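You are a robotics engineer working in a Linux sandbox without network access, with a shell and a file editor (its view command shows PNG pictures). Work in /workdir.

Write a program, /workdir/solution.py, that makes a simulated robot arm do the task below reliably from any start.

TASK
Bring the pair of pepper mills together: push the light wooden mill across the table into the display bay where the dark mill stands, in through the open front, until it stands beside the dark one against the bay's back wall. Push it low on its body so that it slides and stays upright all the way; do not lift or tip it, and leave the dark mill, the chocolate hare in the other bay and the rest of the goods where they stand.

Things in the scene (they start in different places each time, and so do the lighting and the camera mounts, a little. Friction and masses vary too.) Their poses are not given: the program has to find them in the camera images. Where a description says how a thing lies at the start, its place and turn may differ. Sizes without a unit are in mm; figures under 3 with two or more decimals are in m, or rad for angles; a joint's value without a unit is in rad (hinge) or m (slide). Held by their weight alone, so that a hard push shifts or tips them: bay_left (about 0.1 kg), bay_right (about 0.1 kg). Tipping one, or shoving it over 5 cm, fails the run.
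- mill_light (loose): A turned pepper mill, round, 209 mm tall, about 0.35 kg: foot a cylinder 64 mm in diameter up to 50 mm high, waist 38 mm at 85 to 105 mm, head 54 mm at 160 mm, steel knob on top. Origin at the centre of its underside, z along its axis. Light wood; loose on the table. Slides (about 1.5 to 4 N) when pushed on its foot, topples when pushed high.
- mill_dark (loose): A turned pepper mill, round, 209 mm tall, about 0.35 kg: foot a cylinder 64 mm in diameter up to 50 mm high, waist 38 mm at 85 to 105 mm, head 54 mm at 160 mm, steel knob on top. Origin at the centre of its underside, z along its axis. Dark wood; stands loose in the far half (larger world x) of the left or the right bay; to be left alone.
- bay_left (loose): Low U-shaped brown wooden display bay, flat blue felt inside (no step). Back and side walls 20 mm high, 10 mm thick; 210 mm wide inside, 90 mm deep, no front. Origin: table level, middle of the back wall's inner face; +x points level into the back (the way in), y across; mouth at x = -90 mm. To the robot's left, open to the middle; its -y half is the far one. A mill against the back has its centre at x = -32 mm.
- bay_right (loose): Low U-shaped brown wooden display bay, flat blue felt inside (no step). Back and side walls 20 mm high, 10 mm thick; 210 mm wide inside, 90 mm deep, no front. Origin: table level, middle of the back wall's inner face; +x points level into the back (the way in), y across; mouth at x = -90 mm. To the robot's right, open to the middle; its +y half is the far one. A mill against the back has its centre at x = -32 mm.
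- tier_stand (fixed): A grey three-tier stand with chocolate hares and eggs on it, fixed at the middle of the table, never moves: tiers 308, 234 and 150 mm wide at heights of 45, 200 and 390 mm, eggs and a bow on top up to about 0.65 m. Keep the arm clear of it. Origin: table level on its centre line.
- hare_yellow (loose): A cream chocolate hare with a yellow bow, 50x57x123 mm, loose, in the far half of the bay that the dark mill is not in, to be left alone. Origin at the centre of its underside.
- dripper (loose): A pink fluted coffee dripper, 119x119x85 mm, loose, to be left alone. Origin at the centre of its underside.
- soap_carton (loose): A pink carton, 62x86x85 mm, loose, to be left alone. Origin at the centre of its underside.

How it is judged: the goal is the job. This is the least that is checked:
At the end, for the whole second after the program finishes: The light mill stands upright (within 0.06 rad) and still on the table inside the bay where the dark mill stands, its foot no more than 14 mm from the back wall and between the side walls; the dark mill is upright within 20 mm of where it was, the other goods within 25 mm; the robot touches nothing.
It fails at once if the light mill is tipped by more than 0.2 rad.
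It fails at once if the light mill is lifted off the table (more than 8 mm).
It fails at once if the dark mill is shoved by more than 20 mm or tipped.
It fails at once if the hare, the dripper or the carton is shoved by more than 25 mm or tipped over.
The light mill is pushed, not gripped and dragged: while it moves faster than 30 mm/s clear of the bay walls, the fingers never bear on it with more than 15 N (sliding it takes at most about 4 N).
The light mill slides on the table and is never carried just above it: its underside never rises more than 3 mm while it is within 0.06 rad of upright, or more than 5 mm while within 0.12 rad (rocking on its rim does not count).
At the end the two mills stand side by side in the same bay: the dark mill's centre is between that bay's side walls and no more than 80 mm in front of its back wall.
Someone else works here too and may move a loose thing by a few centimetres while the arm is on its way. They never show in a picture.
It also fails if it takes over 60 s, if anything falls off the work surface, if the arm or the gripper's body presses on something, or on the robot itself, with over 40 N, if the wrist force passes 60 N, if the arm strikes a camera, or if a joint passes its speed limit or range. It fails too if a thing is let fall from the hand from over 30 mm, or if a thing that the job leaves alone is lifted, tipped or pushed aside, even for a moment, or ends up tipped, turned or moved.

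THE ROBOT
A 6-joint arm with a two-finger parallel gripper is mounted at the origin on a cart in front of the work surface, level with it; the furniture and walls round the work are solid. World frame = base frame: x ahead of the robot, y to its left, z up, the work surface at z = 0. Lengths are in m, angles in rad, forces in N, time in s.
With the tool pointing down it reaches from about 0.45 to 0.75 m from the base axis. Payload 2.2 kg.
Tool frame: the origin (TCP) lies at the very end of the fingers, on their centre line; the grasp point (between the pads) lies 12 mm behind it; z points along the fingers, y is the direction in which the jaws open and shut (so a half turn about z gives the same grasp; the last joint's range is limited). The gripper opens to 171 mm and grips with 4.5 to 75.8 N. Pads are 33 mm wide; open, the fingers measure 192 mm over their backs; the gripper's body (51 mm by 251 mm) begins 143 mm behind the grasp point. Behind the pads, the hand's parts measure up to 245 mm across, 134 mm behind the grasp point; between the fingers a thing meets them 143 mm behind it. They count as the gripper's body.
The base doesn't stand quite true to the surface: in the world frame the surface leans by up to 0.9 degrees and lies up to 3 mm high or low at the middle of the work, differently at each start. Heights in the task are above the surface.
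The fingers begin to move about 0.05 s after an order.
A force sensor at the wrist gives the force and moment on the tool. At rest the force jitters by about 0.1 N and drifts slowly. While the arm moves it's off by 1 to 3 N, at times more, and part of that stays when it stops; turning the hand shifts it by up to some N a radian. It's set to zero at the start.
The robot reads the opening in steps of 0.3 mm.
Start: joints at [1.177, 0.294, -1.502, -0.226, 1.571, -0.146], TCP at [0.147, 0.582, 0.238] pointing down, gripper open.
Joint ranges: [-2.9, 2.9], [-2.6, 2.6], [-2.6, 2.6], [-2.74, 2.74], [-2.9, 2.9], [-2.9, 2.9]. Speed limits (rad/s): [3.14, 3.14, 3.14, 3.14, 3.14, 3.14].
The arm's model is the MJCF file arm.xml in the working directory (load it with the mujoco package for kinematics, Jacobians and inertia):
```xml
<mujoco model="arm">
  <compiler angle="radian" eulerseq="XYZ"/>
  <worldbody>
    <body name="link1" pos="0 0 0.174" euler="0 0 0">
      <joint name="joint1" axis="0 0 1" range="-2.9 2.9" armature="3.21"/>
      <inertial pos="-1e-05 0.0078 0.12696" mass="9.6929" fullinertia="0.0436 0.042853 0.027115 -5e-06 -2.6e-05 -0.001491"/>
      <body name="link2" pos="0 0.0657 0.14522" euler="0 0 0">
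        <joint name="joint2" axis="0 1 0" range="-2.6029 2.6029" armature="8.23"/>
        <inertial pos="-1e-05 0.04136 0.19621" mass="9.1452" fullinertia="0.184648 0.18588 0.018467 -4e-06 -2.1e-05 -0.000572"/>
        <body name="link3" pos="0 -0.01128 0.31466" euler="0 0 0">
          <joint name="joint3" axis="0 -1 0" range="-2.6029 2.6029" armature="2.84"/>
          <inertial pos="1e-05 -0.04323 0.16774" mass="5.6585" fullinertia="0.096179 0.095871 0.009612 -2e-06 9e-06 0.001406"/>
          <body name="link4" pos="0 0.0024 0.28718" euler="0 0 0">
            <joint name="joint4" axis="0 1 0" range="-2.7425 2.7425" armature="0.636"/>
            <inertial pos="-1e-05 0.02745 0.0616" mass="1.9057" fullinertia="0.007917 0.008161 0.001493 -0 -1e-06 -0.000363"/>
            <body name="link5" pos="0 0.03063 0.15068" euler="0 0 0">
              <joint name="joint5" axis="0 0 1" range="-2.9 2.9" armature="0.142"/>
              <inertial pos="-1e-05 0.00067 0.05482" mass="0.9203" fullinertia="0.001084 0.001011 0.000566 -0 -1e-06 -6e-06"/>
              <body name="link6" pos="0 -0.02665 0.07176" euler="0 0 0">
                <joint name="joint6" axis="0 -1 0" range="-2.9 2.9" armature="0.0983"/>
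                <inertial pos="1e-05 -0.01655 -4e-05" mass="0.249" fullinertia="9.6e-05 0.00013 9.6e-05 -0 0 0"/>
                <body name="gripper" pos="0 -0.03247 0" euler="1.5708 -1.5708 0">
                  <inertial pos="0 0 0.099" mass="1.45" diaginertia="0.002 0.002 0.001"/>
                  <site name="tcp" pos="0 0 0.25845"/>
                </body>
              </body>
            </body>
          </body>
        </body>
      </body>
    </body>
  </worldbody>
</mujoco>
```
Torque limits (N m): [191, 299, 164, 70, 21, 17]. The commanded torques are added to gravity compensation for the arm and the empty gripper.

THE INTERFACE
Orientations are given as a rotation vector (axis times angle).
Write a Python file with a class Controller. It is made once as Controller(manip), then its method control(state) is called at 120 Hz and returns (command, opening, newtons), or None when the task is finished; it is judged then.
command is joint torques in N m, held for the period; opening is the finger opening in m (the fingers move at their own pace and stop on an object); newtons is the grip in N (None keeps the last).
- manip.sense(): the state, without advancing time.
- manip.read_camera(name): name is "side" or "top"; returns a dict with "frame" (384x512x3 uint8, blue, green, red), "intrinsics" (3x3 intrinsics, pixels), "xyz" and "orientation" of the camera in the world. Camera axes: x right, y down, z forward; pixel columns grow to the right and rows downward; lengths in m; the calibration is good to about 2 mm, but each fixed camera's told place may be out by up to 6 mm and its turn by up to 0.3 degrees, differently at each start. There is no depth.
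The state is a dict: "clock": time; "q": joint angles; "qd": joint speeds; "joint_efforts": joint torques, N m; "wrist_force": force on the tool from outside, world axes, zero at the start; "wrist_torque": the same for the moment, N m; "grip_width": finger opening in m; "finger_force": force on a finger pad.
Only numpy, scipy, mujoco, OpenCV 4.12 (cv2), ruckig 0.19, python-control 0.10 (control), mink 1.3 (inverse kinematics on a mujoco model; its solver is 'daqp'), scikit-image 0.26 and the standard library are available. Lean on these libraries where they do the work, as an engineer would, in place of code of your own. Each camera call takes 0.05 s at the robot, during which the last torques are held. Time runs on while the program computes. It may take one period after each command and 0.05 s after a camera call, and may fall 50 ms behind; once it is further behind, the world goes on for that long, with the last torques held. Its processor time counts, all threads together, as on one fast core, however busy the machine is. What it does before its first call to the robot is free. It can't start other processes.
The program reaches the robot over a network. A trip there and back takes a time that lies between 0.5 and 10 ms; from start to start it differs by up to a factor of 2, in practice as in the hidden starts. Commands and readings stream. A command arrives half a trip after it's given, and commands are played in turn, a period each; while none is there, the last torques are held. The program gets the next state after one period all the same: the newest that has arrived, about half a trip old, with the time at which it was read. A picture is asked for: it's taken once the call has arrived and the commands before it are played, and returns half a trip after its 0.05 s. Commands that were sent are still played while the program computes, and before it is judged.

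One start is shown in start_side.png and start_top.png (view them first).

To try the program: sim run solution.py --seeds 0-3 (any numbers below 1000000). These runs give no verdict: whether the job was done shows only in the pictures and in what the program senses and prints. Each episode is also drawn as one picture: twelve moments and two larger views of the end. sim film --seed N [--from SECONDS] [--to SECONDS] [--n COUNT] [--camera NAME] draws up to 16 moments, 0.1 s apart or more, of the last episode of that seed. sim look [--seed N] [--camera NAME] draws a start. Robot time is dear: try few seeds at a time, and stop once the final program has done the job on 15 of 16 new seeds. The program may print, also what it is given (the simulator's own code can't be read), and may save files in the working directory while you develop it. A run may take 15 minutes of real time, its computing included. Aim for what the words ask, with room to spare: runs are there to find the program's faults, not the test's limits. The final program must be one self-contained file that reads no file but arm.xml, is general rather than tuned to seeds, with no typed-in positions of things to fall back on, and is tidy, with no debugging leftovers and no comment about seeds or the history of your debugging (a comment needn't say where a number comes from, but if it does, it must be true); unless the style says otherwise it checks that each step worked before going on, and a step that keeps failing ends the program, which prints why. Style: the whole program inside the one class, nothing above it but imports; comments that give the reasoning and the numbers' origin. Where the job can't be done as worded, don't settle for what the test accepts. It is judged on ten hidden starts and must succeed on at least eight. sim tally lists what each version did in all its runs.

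View /workdir/start_side.png

View /workdir/start_top.png

```bash
cd /workdir; ls -la; cat arm.xml; sim --help; nproc
```

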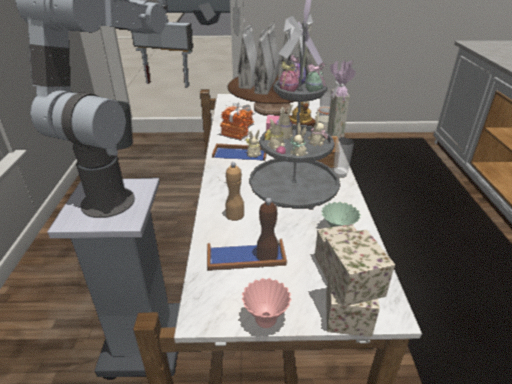

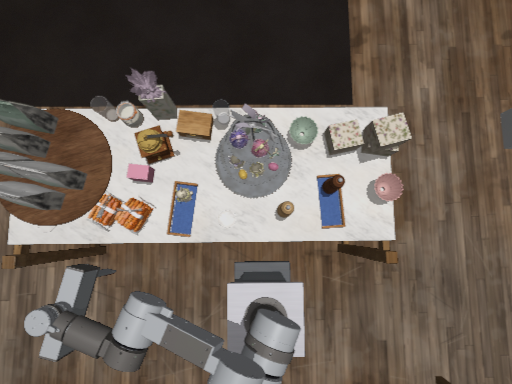

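```text
total 596
drwxr-xr-x  3 agent agent   4096 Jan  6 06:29 .
drwxr-xr-x 23 root  root    4096 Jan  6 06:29 ..
-rw-r--r--  1 agent agent   2104 Jan  1  1970 arm.xml
drwxr-xr-x  2 agent agent   4096 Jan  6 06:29 pics
-rw-r--r--  1 agent agent 345688 Jan  1  1970 start_side.png
-rw-r--r--  1 agent agent 245625 Jan  1  1970 start_top.png
<mujoco model="arm">
  <compiler angle="radian" eulerseq="XYZ"/>
  <worldbody>
    <body name="link1" pos="0 0 0.174" euler="0 0 0">
      <joint name="joint1" axis="0 0 1" range="-2.9 2.9" armature="3.21"/>
      <inertial pos="-1e-05 0.0078 0.12696" mass="9.6929" fullinertia="0.0436 0.042853 0.027115 -5e-06 -2.6e-05 -0.001491"/>
      <body name="link2" pos="0 0.0657 0.14522" euler="0 0 0">
        <joint name="joint2" axis="0 1 0" range="-2.6029 2.6029" armature="8.23"/>
        <inertial pos="-1e-05 0.04136 0.19621" mass="9.1452" fullinertia="0.184648 0.18588 0.018467 -4e-06 -2.1e-05 -0.000572"/>
        <body name="link3" pos="0 -0.01128 0.31466" euler="0 0 0">
          <joint name="joint3" axis="0 -1 0" range="-2.6029 2.6029" armature="2.84"/>
          <inertial pos="1e-05 -0.04323 0.16774" mass="5.6585" fullinertia="0.096179 0.095871 0.009612 -2e-06 9e-06 0.001406"/>
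          <body name="link4" pos="0 0.0024 0.28718" euler="0 0 0">
            <joint name="joint4" axis="0 1 0" range="-2.7425 2.7425" armature="0.636"/>
            <inertial pos="-1e-05 0.02745 0.0616" mass="1.9057" fullinertia="0.007917 0.008161 0.001493 -0 -1e-06 -0.000363"/>
            <body name="link5" pos="0 0.03063 0.15068" euler="0 0 0">
              <joint name="joint5" axis="0 0 1" range="-2.9 2.9" armature="0.142"/>
              <inertial pos="-1e-05 0.00067 0.05482" mass="0.9203" fullinertia="0.001084 0.001011 0.000566 -0 -1e-06 -6e-06"/>
              <body name="link6" pos="0 -0.02665 0.07176" euler="0 0 0">
                <joint name="joint6" axis="0 -1 0" range="-2.9 2.9" armature="0.0983"/>
                <inertial pos="1e-05 -0.01655 -4e-05" mass="0.249" fullinertia="9.6e-05 0.00013 9.6e-05 -0 0 0"/>
                <body name="gripper" pos="0 -0.03247 0" euler="1.5708 -1.5708 0">
                  <inertial pos="0 0 0.099" mass="1.45" diaginertia="0.002 0.002 0.001"/>
                  <site name="tcp" pos="0 0 0.25845"/>
                </body>
              </body>
            </body>
          </body>
        </body>
      </body>
    </body>
  </worldbody>
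</mujoco>usage: sim [-h] {run,look,film,tally} ...

positional arguments:
  {run,look,film,tally}

options:
  -h, --help            show this help message and exit
4
```

```bash
cd /workdir; sim run --help; sim look --help; sim film --help; sim look --seed 1; ls pics; python -V
```

```text
usage: sim run [-h] [--seeds SEEDS] [--film] program

positional arguments:
  program

options:
  -h, --help     show this help message and exit
  --seeds SEEDS
  --film
usage: sim look [-h] [--seed SEED] [--camera CAMERA]

options:
  -h, --help       show this help message and exit
  --seed SEED
  --camera CAMERA
usage: sim film [-h] [--seed SEED] [--from START] [--to STOP] [--n N]
                [--camera CAMERA]

options:
  -h, --help       show this help message and exit
  --seed SEED
  --from START
  --to STOP
  --n N
  --camera CAMERA
picture: /workdir/pics/look_1.png
look_1.png
Python 3.13.15
```

View /workdir/pics/look_1.png

```bash
cd /workdir; mkdir -p dev data; cat > dev/grab.py <<'E'
import numpy as np, pickle, os, time
class Controller:
    def __init__(s, manip):
        s.m=manip
    def control(s, st):
        d={n:s.m.read_camera(n) for n in ("side","top")}
        d['top2']=s.m.read_camera('top'); d['st']=st
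        k=len(os.listdir('/workdir/data'))
        pickle.dump(d,open(f'/workdir/data/g{time.time():.2f}.pkl','wb'))
        print(st)
        for n in ("side","top"): print(n,d[n]['intrinsics'].ravel(),d[n]['xyz'],d[n]['orientation'])
        return None
E
time sim run dev/grab.py --seeds 0-3; ls data pics
```

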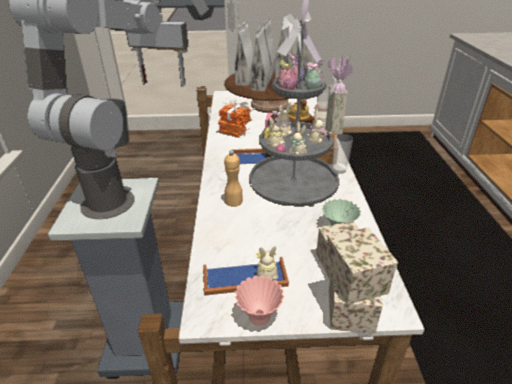

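```text
seed 0: ran (1.46 s)
  peaks (forces smoothed over 0.04 s; joint_speed as a share of its limit): {'wrist_N': 2.96, 'joint_speed': 0.04}
  printed:
    {'clock': 0.0, 'q': array([ 1.17671879,  0.30244978, -1.51285113, -0.21984073,  1.57083475,
           -0.14630686]), 'qd': array([ 8.42708191e-04, -4.87124687e-04, -1.70156919e-03, -7.06201187e-04,
           -1.40286455e-03, -5.56125668e-05]), 'joint_efforts': array([-4.51081718e-02, -4.45396619e+01,  2.85282596e+01, -6.71488987e+00,
           -9.98379685e-03,  1.41800795e-03]), 'wrist_force': array([0., 0., 0.]), 'wrist_torque': array([-8.06386705e-05, -1.13461186e-03,  6.86338511e-04]), 'finger_force': 0.0, 'grip_width': 0.171359}
    side [390.31515145   0.         256.14865004   0.         390.31515145
     191.62744502   0.           0.           1.        ] [ 0.47670408 -1.14671915  0.79051258] [-2.14182412  0.07600994 -0.01270887]
    top [340.6118105    0.         259.90925965   0.         340.6118105
     187.38552202   0.           0.           1.        ] [0.39175005 0.03084791 1.44468468] [-2.16295551  2.15801214 -0.11412795]
seed 1: ran (1.46 s)
  peaks (forces smoothed over 0.04 s; joint_speed as a share of its limit): {'wrist_N': 2.95, 'joint_speed': 0.04}
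  printed:
    {'clock': 0.0, 'q': array([ 1.17686641,  0.3023588 , -1.51289401, -0.2198147 ,  1.57087646,
           -0.1462991 ]), 'qd': array([-3.16384836e-04,  3.29798478e-04, -1.45467442e-03, -7.85813925e-05,
            1.82248329e-03,  1.40785307e-03]), 'joint_efforts': array([-5.67580302e-01, -4.40207222e+01,  2.86354679e+01, -6.74730933e+00,
           -2.24975610e-02,  3.33710137e-03]), 'wrist_force': array([0., 0., 0.]), 'wrist_torque': array([0.0131508 , 0.00876669, 0.00495536]), 'finger_force': 0.0, 'grip_width': 0.171359}
    side [390.31515145   0.         256.14865004   0.         390.31515145
     191.62744502   0.           0.           1.        ] [ 0.50429084 -1.13441103  0.82209791] [-2.18254836e+00  5.69785067e-02  1.08772962e-03]
    top [340.6118105    0.         259.90925965   0.         340.6118105
     187.38552202   0.           0.           1.        ] [0.40901375 0.0333998  1.43898531] [-2.16405224  2.20553027 -0.09094316]
seed 2: ran (1.46 s)
  peaks (forces smoothed over 0.04 s; joint_speed as a share of its limit): {'wrist_N': 2.97, 'joint_speed': 0.04}
  printed:
    {'clock': 0.0, 'q': array([ 1.1766918 ,  0.30247391, -1.5128441 , -0.21984774,  1.57082235,
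           -0.14629652]), 'qd': array([-0.00052535, -0.00071652,  0.00104239,  0.00059731,  0.00101058,
           -0.00128719]), 'joint_efforts': array([ 7.96203102e-02, -4.46669407e+01,  2.85031259e+01, -6.70714662e+00,
           -5.66054676e-03, -2.47238554e-03]), 'wrist_force': array([0., 0., 0.]), 'wrist_torque': array([-0.00020188,  0.00191052,  0.00144071]), 'finger_force': 0.0, 'grip_width': 0.171359}
    side [390.31515145   0.         256.14865004   0.         390.31515145
     191.62744502   0.           0.           1.        ] [ 0.49702353 -1.14856207  0.80297727] [-2.13404072  0.0622081  -0.01801281]
    top [340.6118105    0.         259.90925965   0.         340.6118105
     187.38552202   0.           0.           1.        ] [0.37355427 0.00943952 1.46514745] [-2.12399844  2.18913201 -0.10489048]
seed 3: ran (1.46 s)
  peaks (forces smoothed over 0.04 s; joint_speed as a share of its limit): {'wrist_N': 2.95, 'joint_speed': 0.04}
  printed:
    {'clock': 0.0, 'q': array([ 1.17653129,  0.30246636, -1.51284822, -0.21984724,  1.57075645,
           -0.14630034]), 'qd': array([-0.00080144,  0.0008718 ,  0.00016012,  0.00092977, -0.00033667,
           -0.0008946 ]), 'joint_efforts': array([ 6.46042054e-01, -4.46341125e+01,  2.85052457e+01, -6.70443970e+00,
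            2.50109151e-02, -4.45523175e-04]), 'wrist_force': array([0., 0., 0.]), 'wrist_torque': array([-0.01035289,  0.00162155,  0.00789227]), 'finger_force': 0.0, 'grip_width': 0.171359}
    side [390.31515145   0.         256.14865004   0.         390.31515145
     191.62744502   0.           0.           1.        ] [ 0.4640838  -1.14608495  0.80410561] [-2.15782905  0.0256778  -0.0671696 ]
    top [340.6118105    0.         259.90925965   0.         340.6118105
     187.38552202   0.           0.           1.        ] [0.37094946 0.01796743 1.45643948] [-2.14679431  2.17449833 -0.11279182]
4 run
data:
g1799217037.17.pkl
g1799217039.77.pkl
g1799217039.97.pkl
g1799217041.46.pkl

pics:
look_1.png

real	0m19.628s
user	0m0.087s
sys	0m0.020s
```

```bash
cd /workdir; cat > dev/view.py <<'E'
import pickle,glob,cv2,numpy as np,sys
fs=sorted(glob.glob('data/g*.pkl'))[int(sys.argv[1]):int(sys.argv[2])]
T=[];S=[]
for f in fs:
    d=pickle.load(open(f,'rb'))
    T.append(cv2.resize(d['top']['frame'][110:260,110:420],None,fx=3.2,fy=3.2,interpolation=cv2.INTER_CUBIC))
    S.append(cv2.resize(d['side']['frame'][100:340,170:350],None,fx=2.7,fy=2.7,interpolation=cv2.INTER_CUBIC))
cv2.imwrite('pics/t.png',np.vstack([np.hstack(T[i:i+2]) for i in range(0,len(T),2)]))
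cv2.imwrite('pics/s.png',np.vstack([np.hstack(S[i:i+4]) for i in range(0,len(S),4)]))
E
python dev/view.py 0 4
```

View /workdir/pics/t.png

View /workdir/pics/s.png

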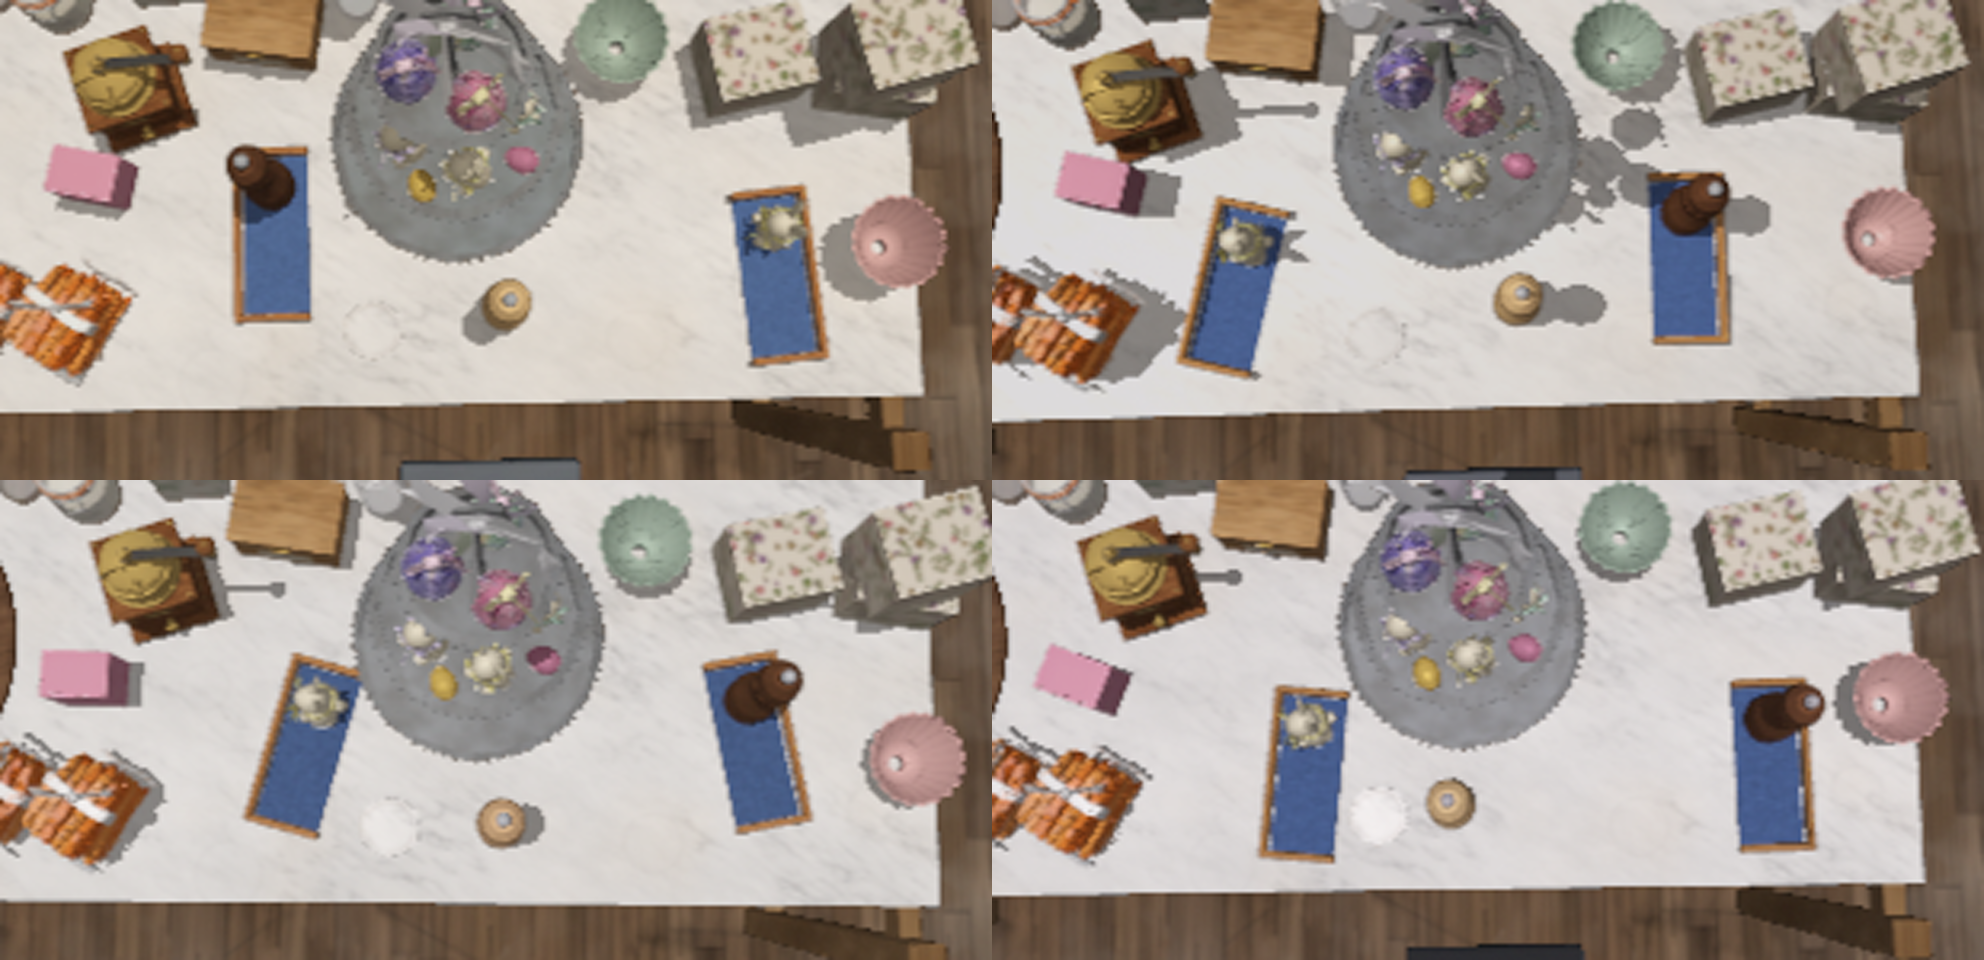

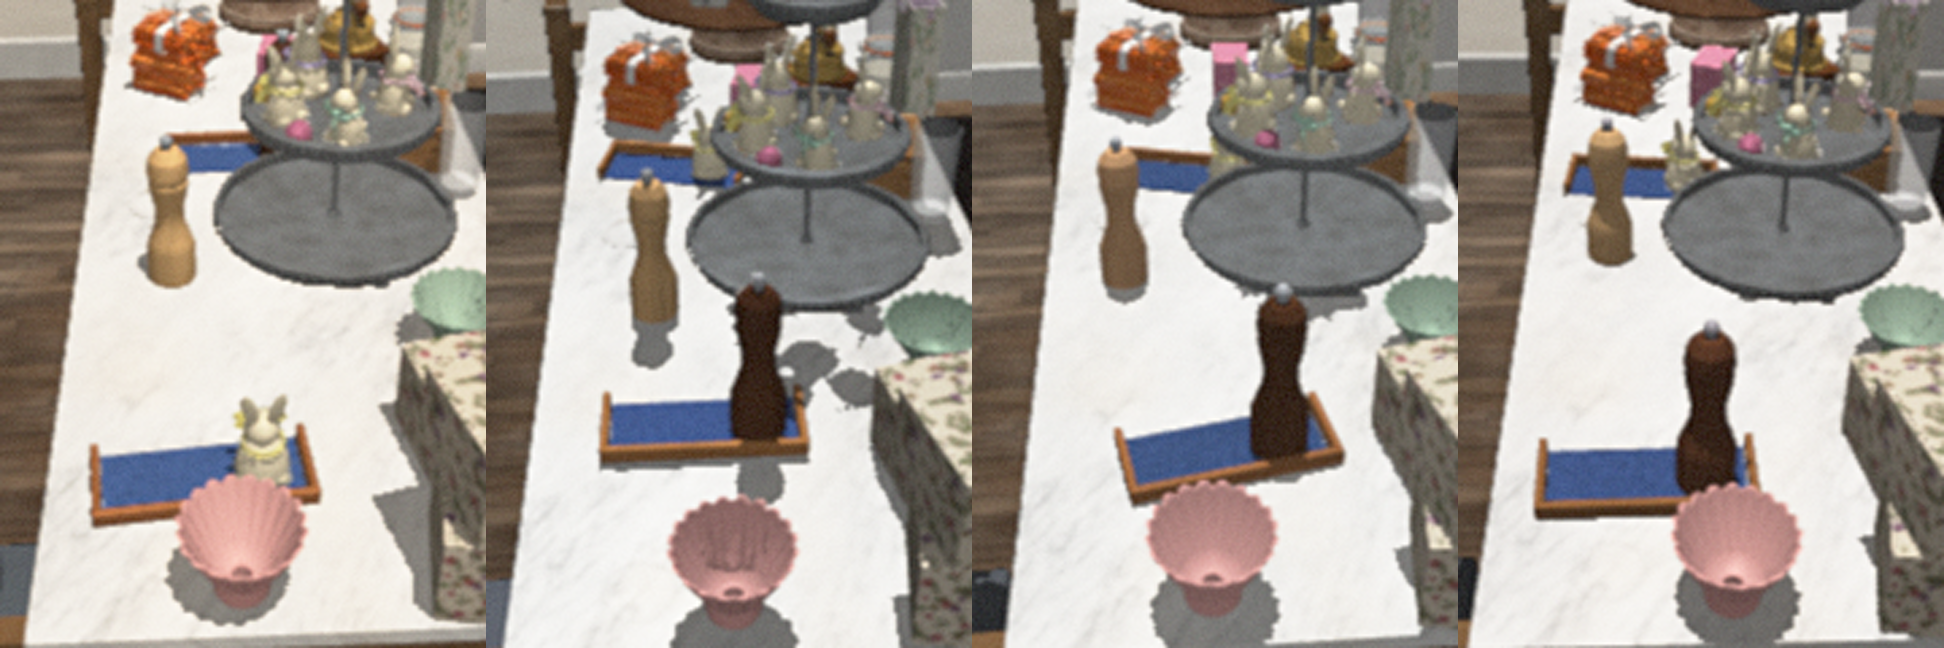

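```bash
cd /workdir; sed -i '/print/d' dev/grab.py; sim run dev/grab.py --seeds 4-15 | tail -3; python dev/view.py 4 16; python - <<'E'
import cv2
a=cv2.imread('/workdir/pics/t.png');cv2.imwrite('/workdir/pics/t.png',cv2.resize(a,None,fx=.7,fy=.7,interpolation=cv2.INTER_AREA))
E
```

View /workdir/pics/t.png

View /workdir/pics/s.png

```text
seed 15: ran (1.46 s)
  peaks (forces smoothed over 0.04 s; joint_speed as a share of its limit): {'wrist_N': 2.97, 'joint_speed': 0.04}
12 run
```

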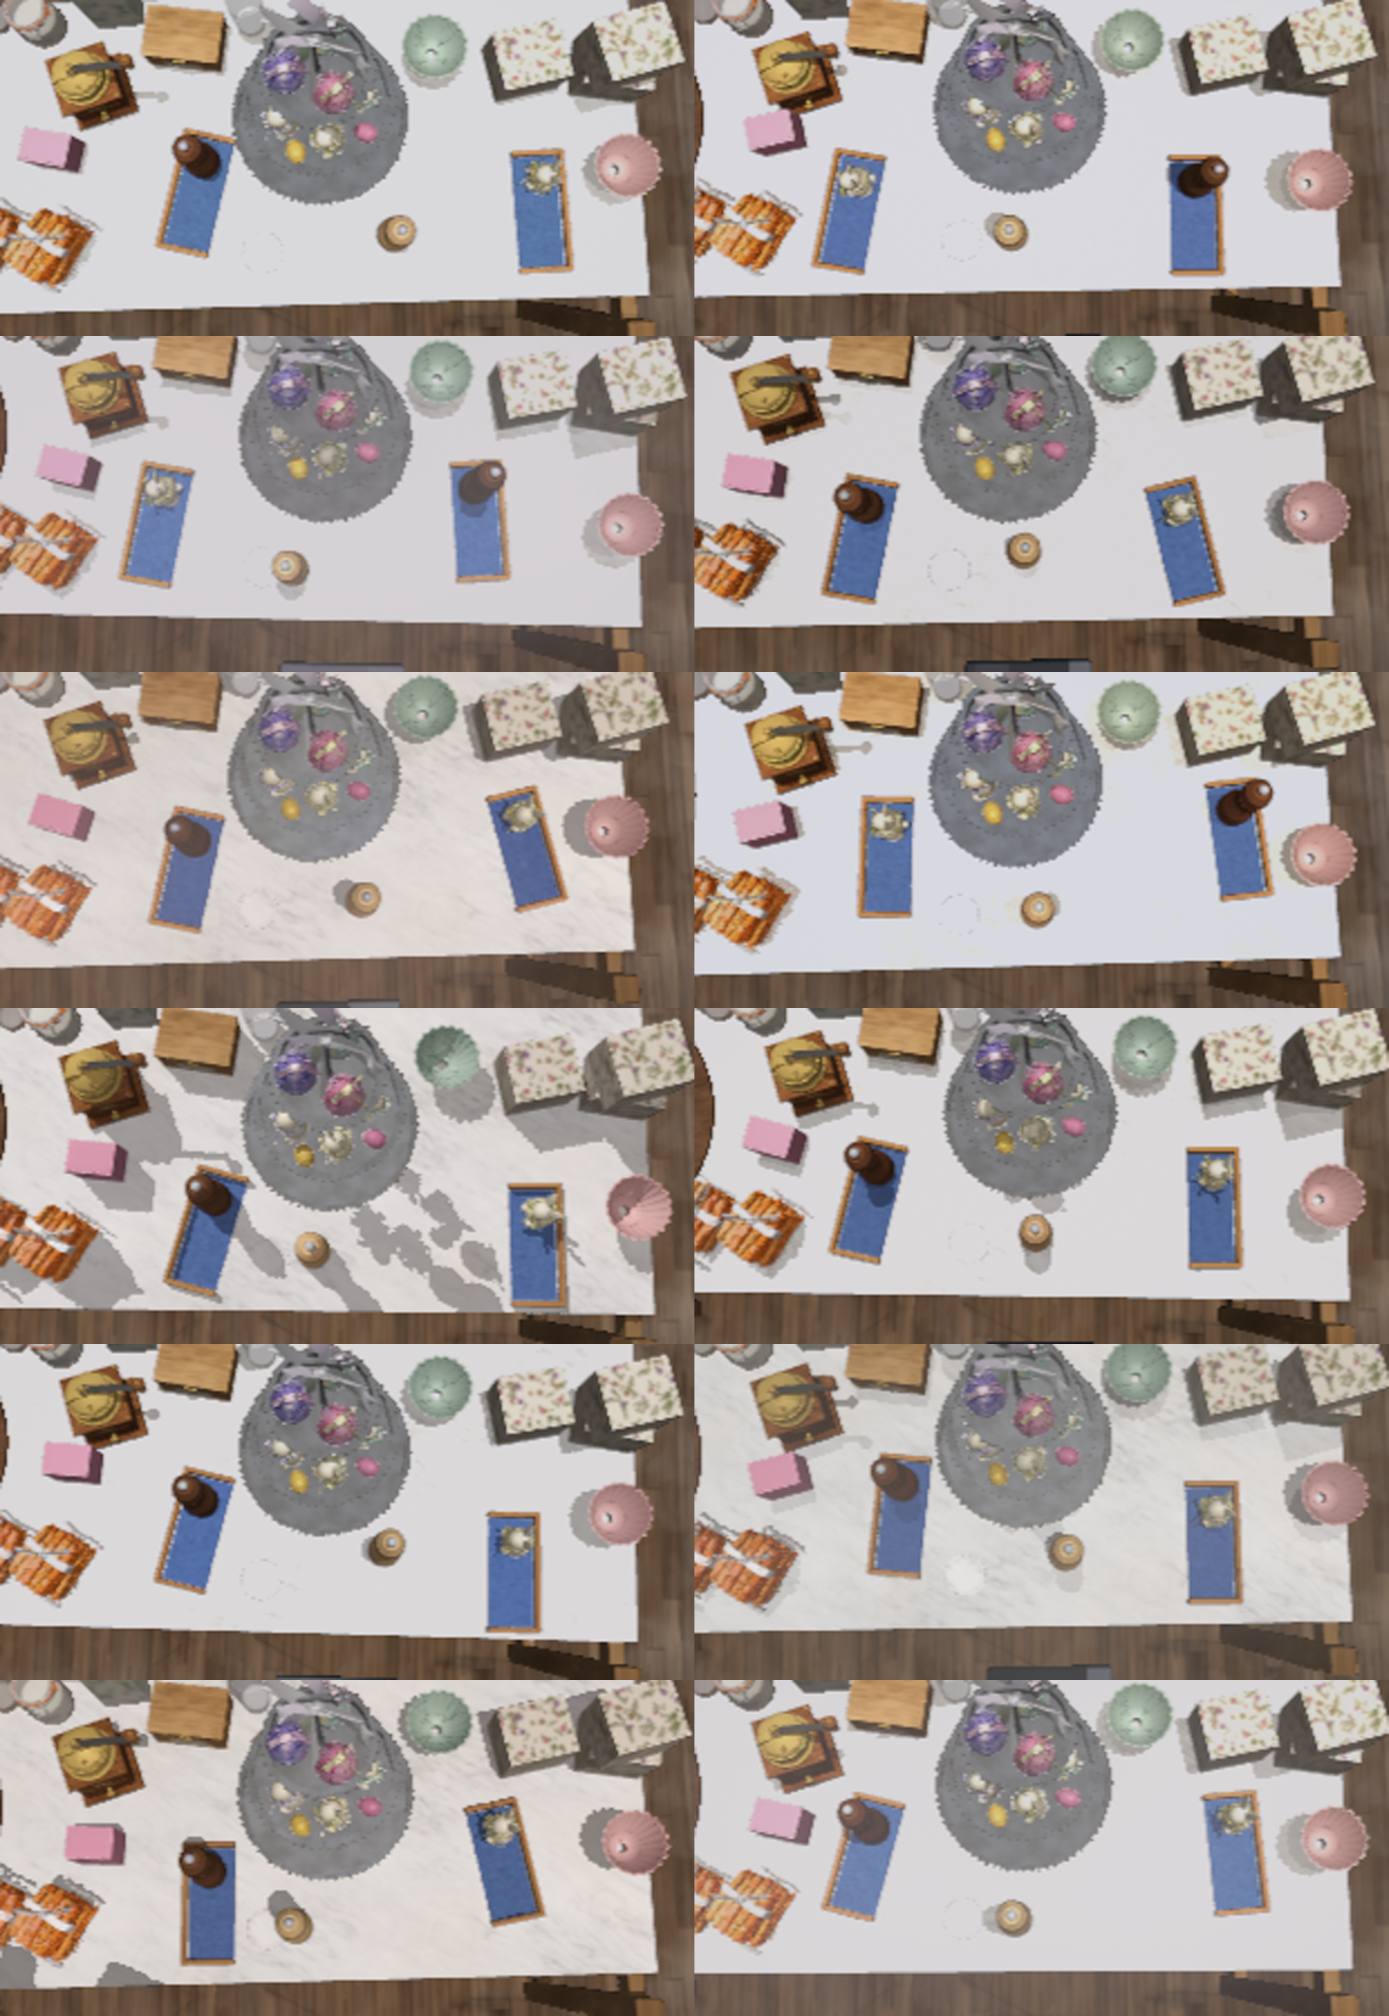

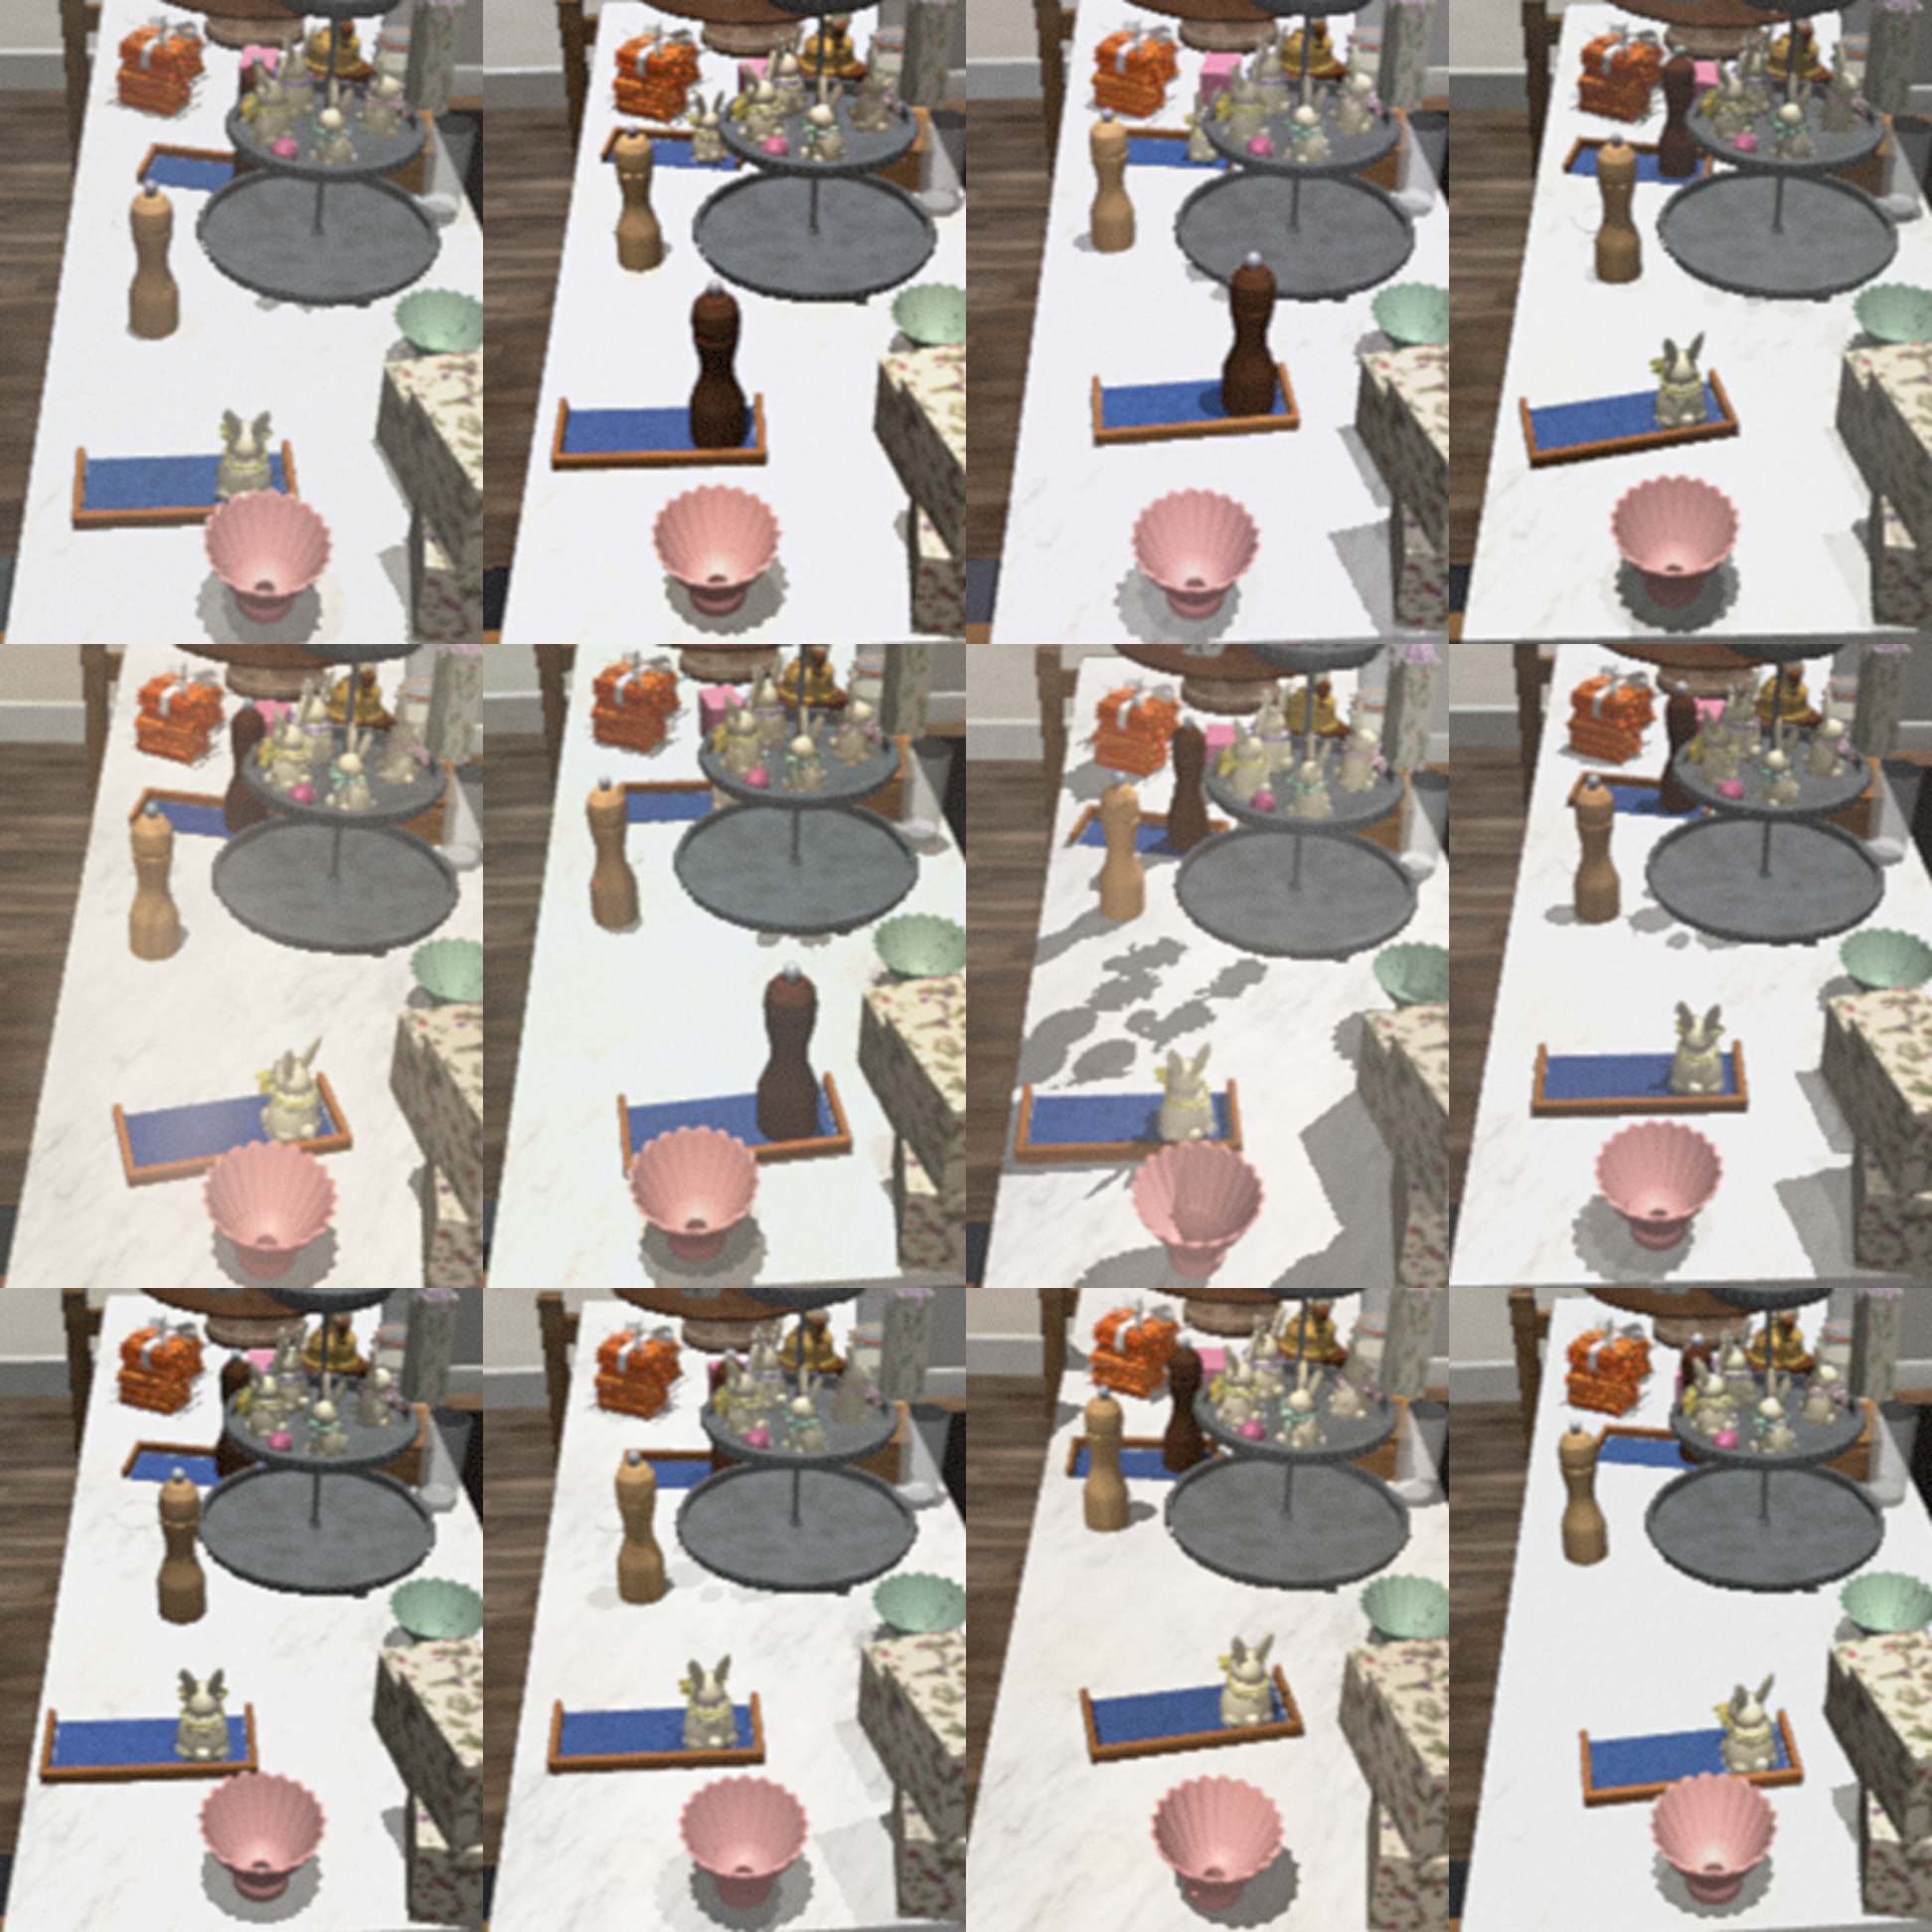

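```bash
cd /workdir; cat > dev/rect.py <<'E'
import pickle,glob,cv2,numpy as np,sys
from scipy.spatial.transform import Rotation as R
fs=sorted(glob.glob('data/g*.pkl'))
def rect(c,z=0):
    x,y=np.meshgrid(np.arange(0.85,0.2,-.001),np.arange(0.6,-0.6,-.001),indexing='ij')
    P=np.stack([x,y,0*x+z],-1)-c['xyz']
    p=P@R.from_rotvec(c['orientation']).as_matrix()@c['intrinsics'].T
    im=cv2.remap(c['frame'],(p[...,0]/p[...,2]).astype('f4'),(p[...,1]/p[...,2]).astype('f4'),cv2.INTER_CUBIC)
    for X in np.arange(.3,.85,.1): cv2.line(im,(0,int(round((0.85-X)*1000))),(1200,int(round((0.85-X)*1000))),(0,255,0),1); cv2.putText(im,f'{X:.1f}',(0,int((0.85-X)*1000)),0,.5,(0,0,255))
    for Y in np.arange(-.5,.55,.1): u=int(round((0.6-Y)*1000));cv2.line(im,(u,0),(u,650),(0,255,0),1); cv2.putText(im,f'{Y:.1f}',(u,640),0,.5,(0,0,255))
    return im
o=[]
for i in map(int,sys.argv[1:]):
    d=pickle.load(open(fs[i],'rb')); o.append(rect(d['top']))
cv2.imwrite('pics/r.png',np.vstack(o))
E
python dev/rect.py 12 14
python - <<'E'
import mujoco,numpy as np
m=mujoco.MjModel.from_xml_path('/workdir/arm.xml');d=mujoco.MjData(m)
d.qpos[:]=[1.177, 0.294, -1.502, -0.226, 1.571, -0.146];mujoco.mj_forward(m,d)
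print(d.xpos,d.site_xpos,d.site_xmat.reshape(3,3))
E
```

View /workdir/pics/r.png

```bash
cd /workdir; python - <<'E'
import pickle,glob,cv2,numpy as np
d=pickle.load(open(sorted(glob.glob('data/g*.pkl'))[3],'rb'))
a=cv2.resize(d['side']['frame'][0:240,0:240],None,fx=4,fy=4,interpolation=cv2.INTER_CUBIC)
b=cv2.resize(d['top']['frame'][234:384,0:320],None,fx=3,fy=3,interpolation=cv2.INTER_CUBIC)
cv2.imwrite('pics/g.png',np.vstack([a,b]))
E
```

View /workdir/pics/g.png

```text
[[ 0.          0.          0.        ]
 [ 0.          0.          0.174     ]
 [-0.06067126  0.02520889  0.31922   ]
 [-0.01526797  0.10508464  0.6203787 ]
 [ 0.08992336  0.36450785  0.55625   ]
 [ 0.11945324  0.51540726  0.55636999]
 [ 0.14699046  0.58169634  0.52977714]
 [ 0.14699427  0.58172276  0.49730715]] [[0.14702371 0.58193325 0.23885724]] [[ 2.45271628e-01  9.69454391e-01  1.13903229e-04]
 [ 9.69454053e-01 -2.45271638e-01  8.14424830e-04]
 [ 8.17484959e-04 -8.93313571e-05 -9.99999662e-01]]
```

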